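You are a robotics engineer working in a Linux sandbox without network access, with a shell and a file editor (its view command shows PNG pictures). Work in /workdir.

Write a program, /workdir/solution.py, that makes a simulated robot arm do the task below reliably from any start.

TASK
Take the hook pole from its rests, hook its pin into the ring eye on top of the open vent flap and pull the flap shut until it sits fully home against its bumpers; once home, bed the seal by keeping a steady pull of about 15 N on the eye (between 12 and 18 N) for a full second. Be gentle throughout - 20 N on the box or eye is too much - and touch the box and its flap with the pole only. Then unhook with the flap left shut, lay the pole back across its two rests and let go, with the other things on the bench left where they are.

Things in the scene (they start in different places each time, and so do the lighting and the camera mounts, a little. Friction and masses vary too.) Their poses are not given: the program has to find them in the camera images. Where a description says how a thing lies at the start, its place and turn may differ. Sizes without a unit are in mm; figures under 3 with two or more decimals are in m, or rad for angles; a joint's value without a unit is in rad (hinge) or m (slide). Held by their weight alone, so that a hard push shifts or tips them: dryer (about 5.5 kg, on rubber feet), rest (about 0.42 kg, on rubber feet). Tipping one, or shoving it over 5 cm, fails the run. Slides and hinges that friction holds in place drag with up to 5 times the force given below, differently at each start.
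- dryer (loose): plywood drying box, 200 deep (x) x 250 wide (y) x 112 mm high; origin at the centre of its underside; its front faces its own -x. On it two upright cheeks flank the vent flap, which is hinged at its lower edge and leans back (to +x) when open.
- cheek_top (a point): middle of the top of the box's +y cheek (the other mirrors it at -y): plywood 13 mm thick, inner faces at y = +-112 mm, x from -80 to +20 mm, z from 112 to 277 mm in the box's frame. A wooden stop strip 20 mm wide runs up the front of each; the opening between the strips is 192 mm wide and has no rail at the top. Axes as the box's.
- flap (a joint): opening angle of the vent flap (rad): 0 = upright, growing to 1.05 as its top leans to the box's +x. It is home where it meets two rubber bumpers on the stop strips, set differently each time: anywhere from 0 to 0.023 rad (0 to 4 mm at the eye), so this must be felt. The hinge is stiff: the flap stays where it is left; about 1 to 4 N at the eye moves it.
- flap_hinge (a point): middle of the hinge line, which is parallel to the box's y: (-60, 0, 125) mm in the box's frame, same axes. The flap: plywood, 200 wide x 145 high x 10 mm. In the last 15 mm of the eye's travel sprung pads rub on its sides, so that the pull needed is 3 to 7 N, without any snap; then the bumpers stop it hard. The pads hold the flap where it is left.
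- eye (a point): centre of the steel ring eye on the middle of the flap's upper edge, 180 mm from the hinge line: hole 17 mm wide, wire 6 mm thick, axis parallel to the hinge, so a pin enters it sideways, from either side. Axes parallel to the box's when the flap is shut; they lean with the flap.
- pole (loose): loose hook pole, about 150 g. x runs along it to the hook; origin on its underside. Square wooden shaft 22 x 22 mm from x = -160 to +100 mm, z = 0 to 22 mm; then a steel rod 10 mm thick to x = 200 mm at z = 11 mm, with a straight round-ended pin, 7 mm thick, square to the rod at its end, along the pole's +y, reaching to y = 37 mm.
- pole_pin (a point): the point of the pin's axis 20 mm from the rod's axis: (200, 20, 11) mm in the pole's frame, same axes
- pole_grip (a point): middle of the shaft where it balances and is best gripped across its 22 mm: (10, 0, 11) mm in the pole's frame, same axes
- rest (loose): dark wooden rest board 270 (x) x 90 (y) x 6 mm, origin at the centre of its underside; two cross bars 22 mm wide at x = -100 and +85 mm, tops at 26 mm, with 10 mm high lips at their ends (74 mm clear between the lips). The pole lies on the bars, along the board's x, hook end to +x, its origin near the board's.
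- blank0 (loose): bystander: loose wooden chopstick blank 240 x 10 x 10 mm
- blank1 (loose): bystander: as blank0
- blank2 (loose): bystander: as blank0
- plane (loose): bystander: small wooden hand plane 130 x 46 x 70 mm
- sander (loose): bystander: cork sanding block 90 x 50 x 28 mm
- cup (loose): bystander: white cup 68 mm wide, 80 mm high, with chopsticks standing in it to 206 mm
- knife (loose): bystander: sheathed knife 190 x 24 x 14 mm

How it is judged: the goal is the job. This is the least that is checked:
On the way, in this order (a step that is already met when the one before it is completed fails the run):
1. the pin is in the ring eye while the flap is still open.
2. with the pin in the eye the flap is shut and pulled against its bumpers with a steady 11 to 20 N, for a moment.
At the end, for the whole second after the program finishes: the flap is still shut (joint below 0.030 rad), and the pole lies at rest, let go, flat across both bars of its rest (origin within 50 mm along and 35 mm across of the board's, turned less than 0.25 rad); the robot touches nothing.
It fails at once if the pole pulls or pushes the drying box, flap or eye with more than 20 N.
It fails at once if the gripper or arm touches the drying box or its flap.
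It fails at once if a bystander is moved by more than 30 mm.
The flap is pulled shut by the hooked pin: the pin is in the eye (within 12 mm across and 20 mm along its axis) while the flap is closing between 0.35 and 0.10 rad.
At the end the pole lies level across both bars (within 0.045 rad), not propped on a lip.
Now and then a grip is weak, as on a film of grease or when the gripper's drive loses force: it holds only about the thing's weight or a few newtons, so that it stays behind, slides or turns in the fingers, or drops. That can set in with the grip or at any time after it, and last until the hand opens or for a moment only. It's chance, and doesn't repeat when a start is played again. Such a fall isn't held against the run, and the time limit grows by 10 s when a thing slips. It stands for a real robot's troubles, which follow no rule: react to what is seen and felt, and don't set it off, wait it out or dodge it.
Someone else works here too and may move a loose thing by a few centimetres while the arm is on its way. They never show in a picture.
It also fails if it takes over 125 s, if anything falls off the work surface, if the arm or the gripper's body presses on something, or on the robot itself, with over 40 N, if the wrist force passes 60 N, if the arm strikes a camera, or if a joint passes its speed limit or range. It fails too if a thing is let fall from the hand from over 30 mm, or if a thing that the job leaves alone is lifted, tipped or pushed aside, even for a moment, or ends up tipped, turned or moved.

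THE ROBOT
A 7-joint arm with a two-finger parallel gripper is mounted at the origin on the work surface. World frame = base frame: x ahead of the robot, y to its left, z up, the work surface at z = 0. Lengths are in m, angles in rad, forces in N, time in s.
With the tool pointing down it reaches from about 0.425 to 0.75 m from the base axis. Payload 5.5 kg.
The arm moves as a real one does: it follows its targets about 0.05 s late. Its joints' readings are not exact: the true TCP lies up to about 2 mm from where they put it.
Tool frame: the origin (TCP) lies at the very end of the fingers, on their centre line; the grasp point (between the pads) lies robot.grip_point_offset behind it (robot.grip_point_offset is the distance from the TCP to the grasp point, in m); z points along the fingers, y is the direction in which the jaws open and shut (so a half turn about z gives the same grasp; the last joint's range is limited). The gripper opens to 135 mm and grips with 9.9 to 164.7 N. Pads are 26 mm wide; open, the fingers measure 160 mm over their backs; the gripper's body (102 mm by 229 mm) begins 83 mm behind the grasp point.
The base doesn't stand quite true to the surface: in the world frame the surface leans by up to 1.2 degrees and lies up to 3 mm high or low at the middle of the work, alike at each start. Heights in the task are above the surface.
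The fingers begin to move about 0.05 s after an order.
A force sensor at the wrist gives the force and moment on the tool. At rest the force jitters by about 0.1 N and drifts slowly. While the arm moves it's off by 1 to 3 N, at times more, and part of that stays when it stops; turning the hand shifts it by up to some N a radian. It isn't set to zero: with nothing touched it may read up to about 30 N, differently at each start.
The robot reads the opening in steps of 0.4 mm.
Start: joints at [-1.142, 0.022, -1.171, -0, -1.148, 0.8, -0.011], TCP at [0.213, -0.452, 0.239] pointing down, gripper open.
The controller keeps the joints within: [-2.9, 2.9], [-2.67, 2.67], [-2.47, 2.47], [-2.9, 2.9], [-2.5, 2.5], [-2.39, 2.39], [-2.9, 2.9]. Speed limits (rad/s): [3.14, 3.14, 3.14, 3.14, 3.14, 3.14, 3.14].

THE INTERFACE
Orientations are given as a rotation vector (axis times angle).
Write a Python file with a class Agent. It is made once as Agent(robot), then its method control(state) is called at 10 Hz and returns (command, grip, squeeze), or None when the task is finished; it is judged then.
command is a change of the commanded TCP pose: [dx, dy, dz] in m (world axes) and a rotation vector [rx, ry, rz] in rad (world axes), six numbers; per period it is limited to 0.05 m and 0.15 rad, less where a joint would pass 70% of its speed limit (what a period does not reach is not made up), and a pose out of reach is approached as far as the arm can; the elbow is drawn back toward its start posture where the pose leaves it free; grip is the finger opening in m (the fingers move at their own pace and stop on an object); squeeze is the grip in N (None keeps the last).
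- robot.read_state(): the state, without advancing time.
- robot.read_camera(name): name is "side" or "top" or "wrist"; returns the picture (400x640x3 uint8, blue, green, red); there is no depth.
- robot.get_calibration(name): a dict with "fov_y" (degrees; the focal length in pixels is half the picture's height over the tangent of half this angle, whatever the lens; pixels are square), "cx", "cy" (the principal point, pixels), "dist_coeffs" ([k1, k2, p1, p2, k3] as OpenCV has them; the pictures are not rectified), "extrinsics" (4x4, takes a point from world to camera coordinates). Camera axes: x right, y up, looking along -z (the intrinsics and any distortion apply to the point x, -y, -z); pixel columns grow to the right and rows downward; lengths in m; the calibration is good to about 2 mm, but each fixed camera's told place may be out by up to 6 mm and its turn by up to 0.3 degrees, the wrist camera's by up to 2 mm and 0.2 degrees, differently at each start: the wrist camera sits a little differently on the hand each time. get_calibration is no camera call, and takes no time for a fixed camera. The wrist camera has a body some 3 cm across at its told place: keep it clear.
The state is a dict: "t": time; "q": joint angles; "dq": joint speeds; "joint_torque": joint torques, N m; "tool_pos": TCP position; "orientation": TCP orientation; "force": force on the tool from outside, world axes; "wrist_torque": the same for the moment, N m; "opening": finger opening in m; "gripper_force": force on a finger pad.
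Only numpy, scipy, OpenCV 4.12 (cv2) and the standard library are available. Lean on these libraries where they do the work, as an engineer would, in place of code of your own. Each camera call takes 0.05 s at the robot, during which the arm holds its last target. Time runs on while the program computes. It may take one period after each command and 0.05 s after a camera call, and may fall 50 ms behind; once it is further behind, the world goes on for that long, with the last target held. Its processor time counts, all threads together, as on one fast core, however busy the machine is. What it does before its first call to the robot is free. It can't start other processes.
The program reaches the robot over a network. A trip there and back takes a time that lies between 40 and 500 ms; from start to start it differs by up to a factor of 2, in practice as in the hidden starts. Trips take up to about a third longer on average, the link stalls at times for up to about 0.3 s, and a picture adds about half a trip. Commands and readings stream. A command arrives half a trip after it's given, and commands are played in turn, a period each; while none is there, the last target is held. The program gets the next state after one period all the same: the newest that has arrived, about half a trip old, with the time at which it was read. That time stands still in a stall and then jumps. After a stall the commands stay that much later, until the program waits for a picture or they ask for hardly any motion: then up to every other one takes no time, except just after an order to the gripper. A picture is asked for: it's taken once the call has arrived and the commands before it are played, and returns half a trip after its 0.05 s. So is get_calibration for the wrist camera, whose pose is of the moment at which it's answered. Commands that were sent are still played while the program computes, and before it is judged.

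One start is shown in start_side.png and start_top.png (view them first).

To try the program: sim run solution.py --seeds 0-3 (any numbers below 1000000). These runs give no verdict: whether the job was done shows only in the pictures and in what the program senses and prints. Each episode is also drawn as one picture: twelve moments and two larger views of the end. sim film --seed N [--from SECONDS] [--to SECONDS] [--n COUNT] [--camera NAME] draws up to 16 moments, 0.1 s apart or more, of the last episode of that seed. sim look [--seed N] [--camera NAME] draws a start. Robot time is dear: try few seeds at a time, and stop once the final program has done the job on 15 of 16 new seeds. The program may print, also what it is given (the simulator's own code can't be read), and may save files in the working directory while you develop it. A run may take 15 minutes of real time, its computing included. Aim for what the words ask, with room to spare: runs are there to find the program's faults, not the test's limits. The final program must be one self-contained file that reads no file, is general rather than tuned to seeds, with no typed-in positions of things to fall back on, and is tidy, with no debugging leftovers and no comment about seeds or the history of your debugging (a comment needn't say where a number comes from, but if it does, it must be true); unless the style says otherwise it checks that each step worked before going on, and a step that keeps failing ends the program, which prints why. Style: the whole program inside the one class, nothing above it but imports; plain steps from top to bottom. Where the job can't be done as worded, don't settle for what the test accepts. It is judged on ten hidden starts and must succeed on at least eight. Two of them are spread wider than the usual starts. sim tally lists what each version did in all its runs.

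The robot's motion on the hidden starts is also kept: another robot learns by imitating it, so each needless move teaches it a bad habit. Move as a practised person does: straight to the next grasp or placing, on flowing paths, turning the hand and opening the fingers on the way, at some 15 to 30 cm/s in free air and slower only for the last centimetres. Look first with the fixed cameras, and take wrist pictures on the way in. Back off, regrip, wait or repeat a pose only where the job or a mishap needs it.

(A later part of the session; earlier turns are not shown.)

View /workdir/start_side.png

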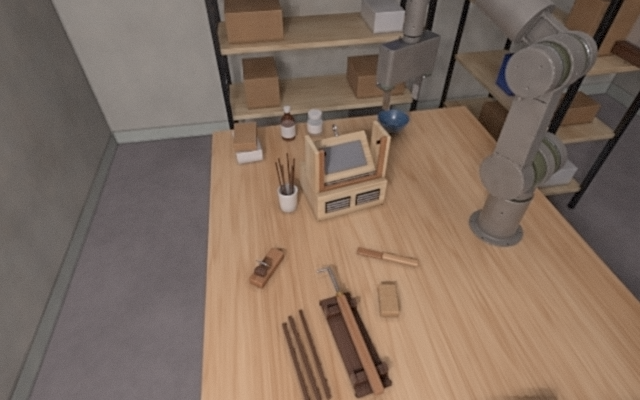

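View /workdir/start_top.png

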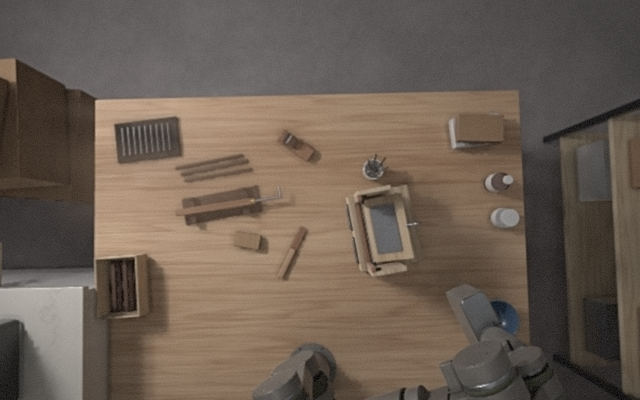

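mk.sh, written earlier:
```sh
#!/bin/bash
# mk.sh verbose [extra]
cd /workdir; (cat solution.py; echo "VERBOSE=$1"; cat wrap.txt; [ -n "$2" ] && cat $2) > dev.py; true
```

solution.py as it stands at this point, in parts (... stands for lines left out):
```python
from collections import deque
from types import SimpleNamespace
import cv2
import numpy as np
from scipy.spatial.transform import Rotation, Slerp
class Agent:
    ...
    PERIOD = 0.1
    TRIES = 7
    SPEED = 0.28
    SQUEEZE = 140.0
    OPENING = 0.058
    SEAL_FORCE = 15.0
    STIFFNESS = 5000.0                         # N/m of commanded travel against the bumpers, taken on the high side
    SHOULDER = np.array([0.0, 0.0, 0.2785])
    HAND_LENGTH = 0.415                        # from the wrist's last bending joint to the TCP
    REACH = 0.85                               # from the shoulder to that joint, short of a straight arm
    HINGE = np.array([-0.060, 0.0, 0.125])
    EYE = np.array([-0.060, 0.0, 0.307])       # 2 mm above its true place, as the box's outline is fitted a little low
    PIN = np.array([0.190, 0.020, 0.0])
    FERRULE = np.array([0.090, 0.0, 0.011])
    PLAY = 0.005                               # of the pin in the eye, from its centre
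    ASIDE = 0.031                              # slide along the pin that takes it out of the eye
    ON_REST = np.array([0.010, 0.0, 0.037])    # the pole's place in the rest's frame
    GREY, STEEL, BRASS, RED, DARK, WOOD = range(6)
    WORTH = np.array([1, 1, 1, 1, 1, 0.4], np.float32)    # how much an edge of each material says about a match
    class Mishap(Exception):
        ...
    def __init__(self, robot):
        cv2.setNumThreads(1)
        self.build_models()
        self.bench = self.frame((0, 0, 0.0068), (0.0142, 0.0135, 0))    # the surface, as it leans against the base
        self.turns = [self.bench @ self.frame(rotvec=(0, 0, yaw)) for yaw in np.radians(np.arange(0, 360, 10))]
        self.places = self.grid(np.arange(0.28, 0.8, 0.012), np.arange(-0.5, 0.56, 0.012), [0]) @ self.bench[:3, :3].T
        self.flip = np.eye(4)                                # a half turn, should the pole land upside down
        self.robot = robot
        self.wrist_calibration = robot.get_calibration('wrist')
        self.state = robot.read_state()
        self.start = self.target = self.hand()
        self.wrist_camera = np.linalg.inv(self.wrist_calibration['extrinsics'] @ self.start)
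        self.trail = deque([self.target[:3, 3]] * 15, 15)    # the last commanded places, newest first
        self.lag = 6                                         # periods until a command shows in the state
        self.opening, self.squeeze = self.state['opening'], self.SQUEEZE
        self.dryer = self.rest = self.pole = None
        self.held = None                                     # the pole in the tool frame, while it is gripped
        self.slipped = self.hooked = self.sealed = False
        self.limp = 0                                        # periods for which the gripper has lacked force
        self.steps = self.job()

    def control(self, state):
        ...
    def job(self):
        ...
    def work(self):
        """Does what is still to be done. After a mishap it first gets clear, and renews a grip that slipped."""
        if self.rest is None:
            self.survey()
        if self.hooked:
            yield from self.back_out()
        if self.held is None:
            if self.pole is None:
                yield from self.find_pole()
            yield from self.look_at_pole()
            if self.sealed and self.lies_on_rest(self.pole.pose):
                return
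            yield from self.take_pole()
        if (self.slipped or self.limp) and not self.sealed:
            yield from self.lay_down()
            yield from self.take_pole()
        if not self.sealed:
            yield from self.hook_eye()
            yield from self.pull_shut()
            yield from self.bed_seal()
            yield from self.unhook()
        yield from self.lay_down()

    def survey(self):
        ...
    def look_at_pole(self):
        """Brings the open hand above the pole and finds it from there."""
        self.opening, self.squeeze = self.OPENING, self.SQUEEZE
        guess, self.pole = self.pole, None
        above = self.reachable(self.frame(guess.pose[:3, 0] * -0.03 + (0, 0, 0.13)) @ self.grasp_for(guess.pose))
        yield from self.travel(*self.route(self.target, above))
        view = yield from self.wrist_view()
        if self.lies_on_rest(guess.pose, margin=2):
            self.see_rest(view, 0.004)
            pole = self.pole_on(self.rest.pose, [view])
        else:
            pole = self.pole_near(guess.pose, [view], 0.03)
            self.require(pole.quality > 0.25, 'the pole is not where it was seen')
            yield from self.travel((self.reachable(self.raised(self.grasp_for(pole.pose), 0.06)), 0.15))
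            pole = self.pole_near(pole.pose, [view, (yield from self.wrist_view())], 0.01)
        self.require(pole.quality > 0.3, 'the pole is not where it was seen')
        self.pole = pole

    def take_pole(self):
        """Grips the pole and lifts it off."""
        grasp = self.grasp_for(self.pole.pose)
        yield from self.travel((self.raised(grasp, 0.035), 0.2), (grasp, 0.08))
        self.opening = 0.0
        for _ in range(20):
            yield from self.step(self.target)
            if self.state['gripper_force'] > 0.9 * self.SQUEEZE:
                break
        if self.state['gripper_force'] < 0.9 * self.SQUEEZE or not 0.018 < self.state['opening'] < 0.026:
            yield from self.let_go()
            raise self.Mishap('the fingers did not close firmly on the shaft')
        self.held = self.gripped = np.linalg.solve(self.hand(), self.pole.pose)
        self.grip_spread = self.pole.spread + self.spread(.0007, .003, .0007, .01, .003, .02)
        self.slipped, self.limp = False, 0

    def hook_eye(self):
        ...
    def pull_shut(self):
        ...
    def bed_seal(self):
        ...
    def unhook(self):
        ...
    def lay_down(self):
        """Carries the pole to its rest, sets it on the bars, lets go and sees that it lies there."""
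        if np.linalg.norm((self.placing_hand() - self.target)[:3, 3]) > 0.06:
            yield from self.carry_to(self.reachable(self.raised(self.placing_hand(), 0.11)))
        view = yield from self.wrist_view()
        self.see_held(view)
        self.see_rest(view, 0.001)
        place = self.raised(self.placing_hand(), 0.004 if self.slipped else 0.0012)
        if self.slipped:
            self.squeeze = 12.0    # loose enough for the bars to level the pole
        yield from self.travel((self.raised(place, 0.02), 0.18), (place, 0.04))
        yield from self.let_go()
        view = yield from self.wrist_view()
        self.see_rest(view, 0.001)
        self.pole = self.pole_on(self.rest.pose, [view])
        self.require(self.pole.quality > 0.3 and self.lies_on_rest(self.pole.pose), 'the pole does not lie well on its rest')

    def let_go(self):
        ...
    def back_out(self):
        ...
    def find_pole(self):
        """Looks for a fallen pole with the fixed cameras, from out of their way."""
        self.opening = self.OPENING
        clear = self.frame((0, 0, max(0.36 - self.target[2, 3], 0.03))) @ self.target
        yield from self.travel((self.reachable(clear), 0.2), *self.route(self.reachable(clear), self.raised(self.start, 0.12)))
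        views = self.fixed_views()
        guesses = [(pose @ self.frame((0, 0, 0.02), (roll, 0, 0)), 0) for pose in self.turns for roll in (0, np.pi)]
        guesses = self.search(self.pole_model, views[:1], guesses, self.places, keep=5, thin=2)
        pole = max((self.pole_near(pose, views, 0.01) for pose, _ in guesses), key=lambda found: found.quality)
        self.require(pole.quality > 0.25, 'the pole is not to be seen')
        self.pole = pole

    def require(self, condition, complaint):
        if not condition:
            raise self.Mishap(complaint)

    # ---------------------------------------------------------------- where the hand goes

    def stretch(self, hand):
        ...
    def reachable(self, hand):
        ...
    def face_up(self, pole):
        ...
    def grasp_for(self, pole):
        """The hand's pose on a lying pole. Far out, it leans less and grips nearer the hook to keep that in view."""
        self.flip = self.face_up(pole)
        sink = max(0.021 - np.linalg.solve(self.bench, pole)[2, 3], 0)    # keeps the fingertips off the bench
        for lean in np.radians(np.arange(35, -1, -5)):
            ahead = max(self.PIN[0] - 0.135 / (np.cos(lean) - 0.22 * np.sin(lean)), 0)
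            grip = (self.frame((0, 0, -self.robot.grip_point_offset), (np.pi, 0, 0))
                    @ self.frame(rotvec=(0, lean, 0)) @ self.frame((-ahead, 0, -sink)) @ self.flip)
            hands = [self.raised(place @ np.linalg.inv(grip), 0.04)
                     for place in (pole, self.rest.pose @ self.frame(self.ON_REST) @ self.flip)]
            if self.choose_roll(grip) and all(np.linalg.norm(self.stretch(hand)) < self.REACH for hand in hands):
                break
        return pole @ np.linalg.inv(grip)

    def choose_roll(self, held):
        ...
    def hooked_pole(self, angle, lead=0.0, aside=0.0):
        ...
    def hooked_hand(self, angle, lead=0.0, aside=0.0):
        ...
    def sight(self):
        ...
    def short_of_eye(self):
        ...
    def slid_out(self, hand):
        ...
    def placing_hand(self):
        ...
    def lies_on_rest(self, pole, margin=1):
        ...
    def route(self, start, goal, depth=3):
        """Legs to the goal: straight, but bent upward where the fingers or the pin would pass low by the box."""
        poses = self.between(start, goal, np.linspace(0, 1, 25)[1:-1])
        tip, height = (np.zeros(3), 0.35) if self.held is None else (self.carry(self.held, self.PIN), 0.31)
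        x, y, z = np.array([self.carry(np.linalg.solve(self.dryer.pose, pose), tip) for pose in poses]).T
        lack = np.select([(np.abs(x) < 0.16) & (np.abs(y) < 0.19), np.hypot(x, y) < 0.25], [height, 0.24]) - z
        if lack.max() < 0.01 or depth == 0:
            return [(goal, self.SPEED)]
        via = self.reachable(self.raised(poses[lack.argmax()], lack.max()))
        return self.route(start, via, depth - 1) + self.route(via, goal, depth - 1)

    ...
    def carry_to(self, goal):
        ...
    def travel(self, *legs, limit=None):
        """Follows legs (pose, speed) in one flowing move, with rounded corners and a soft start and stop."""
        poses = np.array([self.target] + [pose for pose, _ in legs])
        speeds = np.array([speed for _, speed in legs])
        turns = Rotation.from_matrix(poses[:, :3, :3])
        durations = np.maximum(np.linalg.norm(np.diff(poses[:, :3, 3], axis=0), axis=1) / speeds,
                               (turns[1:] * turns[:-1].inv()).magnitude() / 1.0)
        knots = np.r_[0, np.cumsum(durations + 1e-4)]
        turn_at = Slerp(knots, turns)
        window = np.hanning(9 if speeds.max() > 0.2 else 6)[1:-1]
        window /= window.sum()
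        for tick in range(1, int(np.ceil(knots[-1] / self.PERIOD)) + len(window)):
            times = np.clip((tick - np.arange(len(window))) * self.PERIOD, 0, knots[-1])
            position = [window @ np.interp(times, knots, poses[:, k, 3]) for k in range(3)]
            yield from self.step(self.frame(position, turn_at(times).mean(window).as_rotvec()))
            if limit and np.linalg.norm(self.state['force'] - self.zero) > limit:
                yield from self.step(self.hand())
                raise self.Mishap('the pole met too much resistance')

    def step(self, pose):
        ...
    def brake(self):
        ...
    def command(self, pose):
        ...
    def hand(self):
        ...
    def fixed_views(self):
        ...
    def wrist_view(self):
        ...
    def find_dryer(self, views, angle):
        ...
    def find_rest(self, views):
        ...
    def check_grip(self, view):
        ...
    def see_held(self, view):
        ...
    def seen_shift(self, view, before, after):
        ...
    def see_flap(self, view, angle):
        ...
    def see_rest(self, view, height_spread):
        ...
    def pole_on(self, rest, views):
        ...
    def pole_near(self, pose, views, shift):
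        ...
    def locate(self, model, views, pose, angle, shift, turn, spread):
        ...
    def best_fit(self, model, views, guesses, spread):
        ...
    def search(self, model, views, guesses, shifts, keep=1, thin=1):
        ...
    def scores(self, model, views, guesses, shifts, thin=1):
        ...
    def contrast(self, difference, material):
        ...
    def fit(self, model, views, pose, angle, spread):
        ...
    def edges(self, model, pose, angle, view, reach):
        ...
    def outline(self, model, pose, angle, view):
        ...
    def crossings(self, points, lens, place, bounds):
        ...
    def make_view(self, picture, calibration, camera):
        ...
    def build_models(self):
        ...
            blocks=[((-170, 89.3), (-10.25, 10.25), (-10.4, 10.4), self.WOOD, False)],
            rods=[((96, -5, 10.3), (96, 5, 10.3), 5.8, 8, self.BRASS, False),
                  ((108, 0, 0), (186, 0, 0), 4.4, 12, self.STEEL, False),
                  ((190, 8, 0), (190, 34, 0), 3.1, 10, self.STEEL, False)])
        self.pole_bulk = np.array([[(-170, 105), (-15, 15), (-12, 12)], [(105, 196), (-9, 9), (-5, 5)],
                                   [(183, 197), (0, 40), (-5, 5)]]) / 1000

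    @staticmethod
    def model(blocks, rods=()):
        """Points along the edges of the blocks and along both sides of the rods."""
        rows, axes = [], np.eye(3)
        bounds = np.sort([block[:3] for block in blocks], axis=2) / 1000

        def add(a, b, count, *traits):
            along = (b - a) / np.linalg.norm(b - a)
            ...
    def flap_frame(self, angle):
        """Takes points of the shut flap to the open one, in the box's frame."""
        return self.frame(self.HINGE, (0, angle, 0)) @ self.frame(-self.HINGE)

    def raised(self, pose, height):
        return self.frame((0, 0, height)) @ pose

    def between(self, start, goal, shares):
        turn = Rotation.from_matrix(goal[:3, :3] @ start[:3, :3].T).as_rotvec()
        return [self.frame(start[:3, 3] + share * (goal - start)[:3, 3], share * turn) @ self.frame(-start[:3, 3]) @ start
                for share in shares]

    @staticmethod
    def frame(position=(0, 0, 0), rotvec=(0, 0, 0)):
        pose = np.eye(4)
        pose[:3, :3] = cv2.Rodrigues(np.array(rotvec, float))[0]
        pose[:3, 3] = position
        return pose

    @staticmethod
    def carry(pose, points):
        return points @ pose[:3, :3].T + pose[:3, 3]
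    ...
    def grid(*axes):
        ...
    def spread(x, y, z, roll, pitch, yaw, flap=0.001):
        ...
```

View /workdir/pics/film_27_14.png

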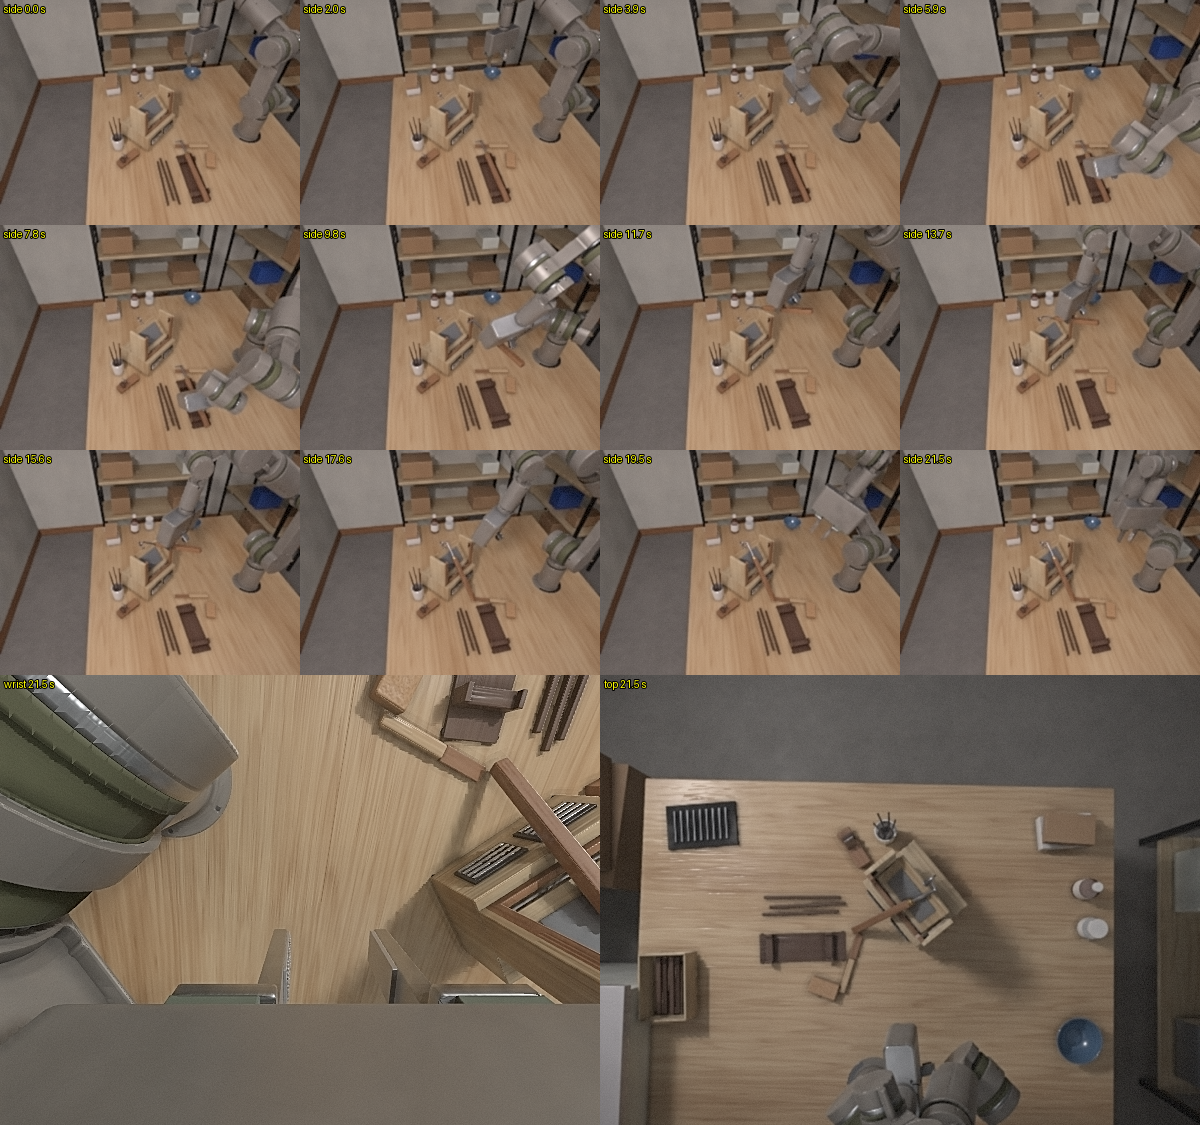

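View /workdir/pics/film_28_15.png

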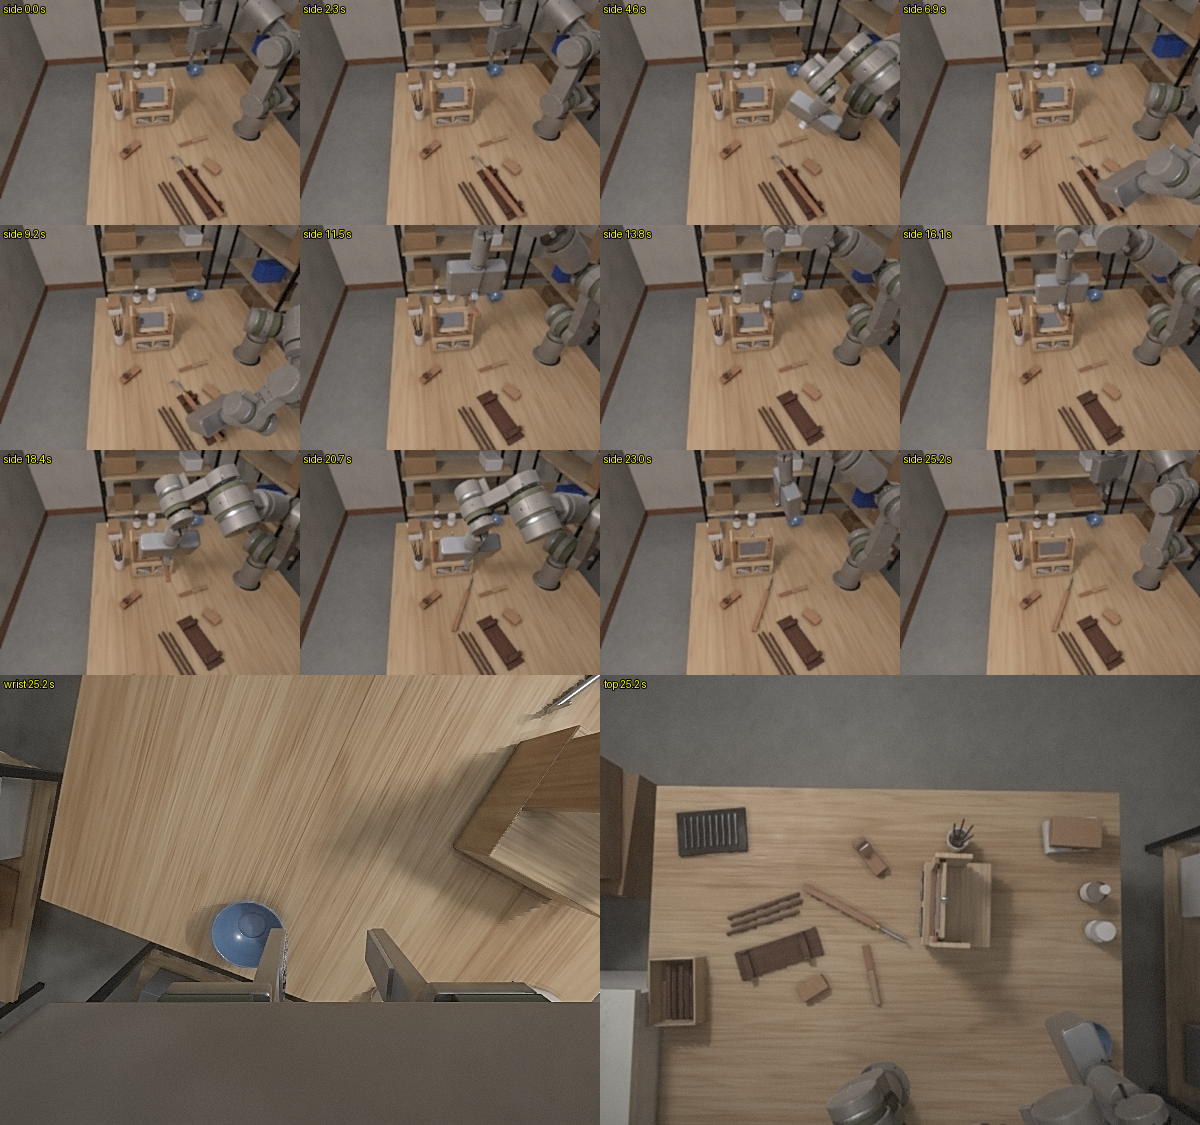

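```bash
cd /workdir; python3 - <<'E'
s=open('solution.py').read()
def rep(a,b):
    global s
    assert a in s,a
    s=s.replace(a,b)
a=s.index("    def between(");b=s.index("    @staticmethod\n    def frame")
s=s[:a]+'''    def between(self, start, goal, shares):
        """Poses of the hand between two. It turns the way that keeps the last joint within its range."""
        down = Rotation.from_rotvec((np.pi, 0, 0))
        angles = (Rotation.from_matrix([start[:3, :3], goal[:3, :3]]) * down).as_euler('ZYX')
        angles[:, 0] = (angles[:, 0] - 1.0) % (2 * np.pi) + 1.0
        return [self.frame(start[:3, 3] + share * (goal - start)[:3, 3],
                           (Rotation.from_euler('ZYX', angles[0] + share * (angles[1] - angles[0])) * down).as_rotvec())
                for share in shares]

'''+s[b:]
rep("            return [(goal, self.SPEED)]","            return [(poses[11], self.SPEED), (goal, self.SPEED)]")
rep("""        self.opening, self.squeeze = self.OPENING, self.SQUEEZE
        guess""","""        self.opening, self.squeeze = self.OPENING, self.SQUEEZE
        guess""")
rep("""            self.see_rest(view, 0.004)
""","""            self.spots = [0.0]
            self.see_rest(view, 0.004)
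""")
rep("""        else:
            pole = self.pole_near(guess.pose""","""        else:
            self.opening = 0.042    # other things may lie close
            pole = self.pole_near(guess.pose""")
rep("""        yield from self.travel((self.raised(grasp, 0.035), 0.2), (grasp, 0.08))
""","""        if self.lies_on_rest(self.pole.pose, margin=2):
            yield from self.travel((self.raised(grasp, 0.035), 0.2), (grasp, 0.08))
        else:
            yield from self.feel_down(grasp)
""")
rep("    def require(self",'''    def clear_spots(self, view, pole):
        """Places to grip along the shaft, first those with the plainest bench beside them."""
        along = np.arange(-0.09, 0.066, 0.005)
        patch = self.grid([-0.04, -0.032, -0.024, 0.024, 0.032, 0.04], along, [0])[:, (1, 0, 2)]
        point = self.carry(np.linalg.solve(view.camera, pole), patch)
        u, v = np.float32(point[:, :2] / point[:, 2:] * view.focal + view.centre).T.reshape(2, len(along), -1)
        colour = cv2.remap(view.colour, u.copy(), v.copy(), cv2.INTER_LINEAR)
        clutter = np.linalg.norm(colour - np.median(colour, axis=(0, 1)), axis=2).mean(1)
        spots = [0.0, 0.02, -0.025, 0.045, -0.05, -0.07]
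        return sorted(spots, key=lambda spot: clutter[np.abs(along - spot) < 0.021].max() + 60 * abs(spot))

    def feel_down(self, grasp):
        """Lowers the fingers round a fallen pole; if they land on something, the next spot gets its turn."""
        yield from self.travel((self.raised(grasp, 0.06), 0.15), (self.raised(grasp, 0.032), 0.1))
        for _ in range(self.lag):
            yield from self.step(self.target)
        self.zero = self.state['force']
        try:
            yield from self.travel((grasp, 0.012), limit=6)
        except self.Mishap:
            self.spots = self.spots[1:] + self.spots[:1]
            yield from self.travel((self.raised(grasp, 0.06), 0.1))
            raise self.Mishap('something lies in the way of the fingers') from None

    def require(self''')
rep("        self.require(pole.quality > 0.25, 'the pole is not to be seen')\n        self.pole = pole","        self.require(pole.quality > 0.3, 'the pole is not to be seen')\n        self.pole, self.spots = pole, self.clear_spots(views[0], pole.pose)")
rep("(np.cos(lean) - 0.22 * np.sin(lean)), 0)","(np.cos(lean) - 0.22 * np.sin(lean)), 0)\n            ahead = self.spots[0] or ahead")
rep("if (self.slipped or self.limp) and not","if (self.slipped or self.limp or self.spots[0]) and not")
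rep("        yield from self.let_go()\n        view = yield","        yield from self.let_go()\n        self.spots = [0.0]\n        view = yield")
rep("        self.robot = robot\n","        self.spots = [0.0]                                   # where to grip, from the balance point\n        self.robot = robot\n")
rep("yield from self.step(self.hand())\n                raise self.Mishap('the pole met too much resistance')","yield from self.step(self.hand())\n                raise self.Mishap('the move met too much resistance')")
open('solution.py','w').write(s)
s=open('wrap.txt').read()
s+='''        G=[(round(l[0]['t'],1),round(l[0]['gripper_force'])) for l in L if l[3]==0 and .018<l[0]['opening']<.023 and 13<abs(l[0]['gripper_force']-0)<120 and l[2]!='take_pole']
        if G: print('WEAK',G[0],G[-1],len(G))
'''
open('wrap.txt','w').write(s)
E
./mk.sh 0; sim run dev.py --seeds 16-31 | grep -v "drawn\|printed"
```

```text
seed 16: ran (36.1 s, 1.48 s of it while the program computed)
  peaks (forces smoothed over 0.04 s; joint_speed as a share of its limit): {'wrist_N': 14.59, 'joint_speed': 0.28}
    log 17
    Done: the flap is shut, its seal is bedded and the pole is back on its rest.
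    SUM roll 0 lag 6 hookF 0.8 pullF 8.0 sealF 14.9 held 2.0s sealT 7.4 arcF [[6.  0.5 0.1]] tare [ 0.2 -0.3 -0.2] flap [0.761, 0.754, 0.744, 0.717, -0.002] minq {'dryer': 0.58, 'rest': 0.51, 'pole': 0.46}
seed 17: ran (35.99 s, 1.54 s of it while the program computed)
  peaks (forces smoothed over 0.04 s; joint_speed as a share of its limit): {'wrist_N': 14.49, 'joint_speed': 0.27}
    log 18
    Done: the flap is shut, its seal is bedded and the pole is back on its rest.
    SUM roll 3 lag 5 hookF 1.3 pullF 5.2 sealF 14.4 held 2.4s sealT 6.8 arcF [[ 7.6  1.3 -2. ]] tare [-0.1 -0.1  0.3] flap [0.574, 0.624, 0.616, 0.572, 0.008] minq {'dryer': 0.52, 'rest': 0.58, 'pole': 0.45}
seed 18: ran (32.25 s, 1.62 s of it while the program computed)
  peaks (forces smoothed over 0.04 s; joint_speed as a share of its limit): {'wrist_N': 14.62, 'joint_speed': 0.3}
    log 16
    Done: the flap is shut, its seal is bedded and the pole is back on its rest.
    SUM roll 0 lag 5 hookF 1.5 pullF 4.6 sealF 14.9 held 2.1s sealT 4.0 arcF [[ 2.8 -0.1  0.4]] tare [0.3 0.3 0.1] flap [0.91, 0.891, 0.881, 0.84, 0.009] minq {'dryer': 0.6, 'rest': 0.53, 'pole': 0.48}
seed 19: ran (32.88 s, 1.54 s of it while the program computed)
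  peaks (forces smoothed over 0.04 s; joint_speed as a share of its limit): {'wrist_N': 17.32, 'joint_speed': 0.31}
    log 19
    Done: the flap is shut, its seal is bedded and the pole is back on its rest.
    SUM roll 0 lag 4 hookF 1.2 pullF 7.4 sealF 14.5 held 1.9s sealT 5.1 arcF [[ 8.   1.2 -0.2]] tare [-0.3  0.3  0.2] flap [0.622, 0.654, 0.649, 0.624, 0.014] minq {'dryer': 0.62, 'rest': 0.6, 'pole': 0.48}
seed 20: ran (34.01 s, 1.47 s of it while the program computed)
  peaks (forces smoothed over 0.04 s; joint_speed as a share of its limit): {'wrist_N': 14.58, 'joint_speed': 0.28}
    log 20
    Done: the flap is shut, its seal is bedded and the pole is back on its rest.
    SUM roll 0 lag 6 hookF 1.6 pullF 8.2 sealF 14.8 held 2.4s sealT 6.1 arcF [[6.5 1.5 0.9]] tare [ 0.4  0.5 -0. ] flap [0.674, 0.686, 0.686, 0.654, -0.02] minq {'dryer': 0.58, 'rest': 0.66, 'pole': 0.48}
seed 21: ran (80.02 s, 4.3 s of it while the program computed)
  peaks (forces smoothed over 0.04 s; joint_speed as a share of its limit): {'wrist_N': 30.77, 'joint_speed': 0.27}
    log 21
    At 33.1 s: the pole does not lie well on its rest.
    At 36.5 s: the pole is not where it was seen.
    At 41.4 s: the pole is not to be seen.
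    At 51.2 s: the pole is not where it was seen.
    At 61.9 s: the pole is not where it was seen.
    At 72.3 s: the pole is not where it was seen.
    At 76.8 s: the pole is not to be seen.
    Giving up: that was one mishap too many.
    SUM roll 0 lag 5 hookF 1.5 pullF 7.3 sealF 14.2 held 3.2s sealT 5.0 arcF [[ 7.1  0.7 -1. ]] tare [ 0.1 -1.  -0.2] flap [0.748, 0.763, 0.757, 0.72, 0.018] minq {'dryer': 0.62, 'rest': 0.56, 'pole': 0.12}
seed 22: ran (32.28 s, 1.43 s of it while the program computed)
  peaks (forces smoothed over 0.04 s; joint_speed as a share of its limit): {'wrist_N': 14.73, 'joint_speed': 0.35}
    log 22
    Done: the flap is shut, its seal is bedded and the pole is back on its rest.
    SUM roll 0 lag 6 hookF 1.3 pullF 7.5 sealF 15.7 held 2.1s sealT 3.5 arcF [[ 5.6  1.5 -0.2]] tare [0.7 0.2 0.1] flap [0.695, 0.705, 0.705, 0.667, -0.003] minq {'dryer': 0.59, 'rest': 0.54, 'pole': 0.37}
seed 23: ran (35.3 s, 1.49 s of it while the program computed)
  peaks (forces smoothed over 0.04 s; joint_speed as a share of its limit): {'wrist_N': 14.64, 'joint_speed': 0.27}
    log 23
    Done: the flap is shut, its seal is bedded and the pole is back on its rest.
    SUM roll 0 lag 5 hookF 1.3 pullF 8.0 sealF 14.3 held 2.1s sealT 6.5 arcF [[ 5.3  0.5 -0.4]] tare [-0.3 -0.2  0.1] flap [0.758, 0.776, 0.773, 0.744, 0.018] minq {'dryer': 0.59, 'rest': 0.59, 'pole': 0.52}
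seed 24: ran (31.08 s, 1.46 s of it while the program computed)
  peaks (forces smoothed over 0.04 s; joint_speed as a share of its limit): {'wrist_N': 14.58, 'joint_speed': 0.26}
    log 24
    Done: the flap is shut, its seal is bedded and the pole is back on its rest.
    SUM roll 0 lag 5 hookF 1.4 pullF 7.3 sealF 14.5 held 2.3s sealT 4.7 arcF [[ 8.2 -1.2  0.8]] tare [-0.5  0.1 -0.1] flap [0.642, 0.721, 0.737, 0.7, 0.008] minq {'dryer': 0.54, 'rest': 0.66, 'pole': 0.39}
seed 25: ran (33.61 s, 1.46 s of it while the program computed)
  peaks (forces smoothed over 0.04 s; joint_speed as a share of its limit): {'wrist_N': 14.15, 'joint_speed': 0.28}
    log 25
    Done: the flap is shut, its seal is bedded and the pole is back on its rest.
    SUM roll 0 lag 5 hookF 1.3 pullF 8.3 sealF 14.7 held 1.9s sealT 5.6 arcF [[10.2  0.7 -2.9]] tare [ 0.4  0.5 -0.4] flap [0.553, 0.554, 0.544, 0.505, 0.0] minq {'dryer': 0.59, 'rest': 0.64, 'pole': 0.39}
seed 26: ran (32.0 s, 1.5 s of it while the program computed)
  peaks (forces smoothed over 0.04 s; joint_speed as a share of its limit): {'wrist_N': 14.76, 'joint_speed': 0.33}
    log 26
    Done: the flap is shut, its seal is bedded and the pole is back on its rest.
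    SUM roll 0 lag 4 hookF 1.3 pullF 7.8 sealF 14.6 held 2.1s sealT 4.9 arcF [[ 9.3 -1.1 -3.1]] tare [ 0.2 -0.   0.3] flap [0.805, 0.842, 0.827, 0.806, 0.008] minq {'dryer': 0.51, 'rest': 0.61, 'pole': 0.49}
seed 27: ran (36.17 s, 1.44 s of it while the program computed)
  peaks (forces smoothed over 0.04 s; joint_speed as a share of its limit): {'wrist_N': 14.43, 'joint_speed': 0.28}
    log 27
    Done: the flap is shut, its seal is bedded and the pole is back on its rest.
    SUM roll 6 lag 5 hookF 1.6 pullF 8.6 sealF 14.4 held 1.8s sealT 7.9 arcF [[10.4  2.1 -0.5]] tare [ 0.2  0.2 -0.3] flap [0.832, 0.868, 0.862, 0.824, 0.014] minq {'dryer': 0.58, 'rest': 0.61, 'pole': 0.47}
seed 28: ran (43.54 s, 1.57 s of it while the program computed)
  peaks (forces smoothed over 0.04 s; joint_speed as a share of its limit): {'wrist_N': 20.84, 'joint_speed': 0.27}
    log 28
    At 10.6 s: the gripper lost its force.
    Done: the flap is shut, its seal is bedded and the pole is back on its rest.
    SUM roll 0 lag 5 hookF 3.6 pullF 6.9 sealF 14.7 held 2.0s sealT 5.7 arcF [[8.4 1.9 0.6]] tare [-0.2 -0.1 -0.2] flap [0.547, 0.572, 0.568, 0.538, -0.02] minq {'dryer': 0.51, 'rest': 0.55, 'pole': 0.48}
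    WEAK (10.2, 34) (19.8, 14) 39
seed 29: ran (33.0 s, 1.41 s of it while the program computed)
  peaks (forces smoothed over 0.04 s; joint_speed as a share of its limit): {'wrist_N': 14.73, 'joint_speed': 0.26}
    log 29
    Done: the flap is shut, its seal is bedded and the pole is back on its rest.
    SUM roll 0 lag 4 hookF 0.8 pullF 8.7 sealF 15.0 held 2.2s sealT 6.0 arcF [[10.3  1.3 -1.3]] tare [ 0.3 -0.3  0.2] flap [0.601, 0.594, 0.589, 0.56, -0.025] minq {'dryer': 0.58, 'rest': 0.58, 'pole': 0.5}
seed 30: ran (30.98 s, 1.49 s of it while the program computed)
  peaks (forces smoothed over 0.04 s; joint_speed as a share of its limit): {'wrist_N': 14.78, 'joint_speed': 0.26}
    log 30
    Done: the flap is shut, its seal is bedded and the pole is back on its rest.
    SUM roll 0 lag 4 hookF 1.4 pullF 5.0 sealF 15.0 held 2.2s sealT 4.3 arcF [[6.4 1.  1.3]] tare [ 0.5  0.  -0.1] flap [0.79, 0.82, 0.813, 0.788, 0.019] minq {'dryer': 0.58, 'rest': 0.53, 'pole': 0.47}
seed 31: ran (31.93 s, 1.27 s of it while the program computed)
  peaks (forces smoothed over 0.04 s; joint_speed as a share of its limit): {'wrist_N': 16.01, 'joint_speed': 0.31}
    log 31
    Done: the flap is shut, its seal is bedded and the pole is back on its rest.
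    SUM roll 0 lag 5 hookF 2.1 pullF 9.4 sealF 14.6 held 2.2s sealT 4.1 arcF [[ 9.5  1.1 -2.2]] tare [-0.3  0.  -0. ] flap [0.71, 0.757, 0.753, 0.716, -0.004] minq {'dryer': 0.54, 'rest': 0.62, 'pole': 0.51}
16 run
```

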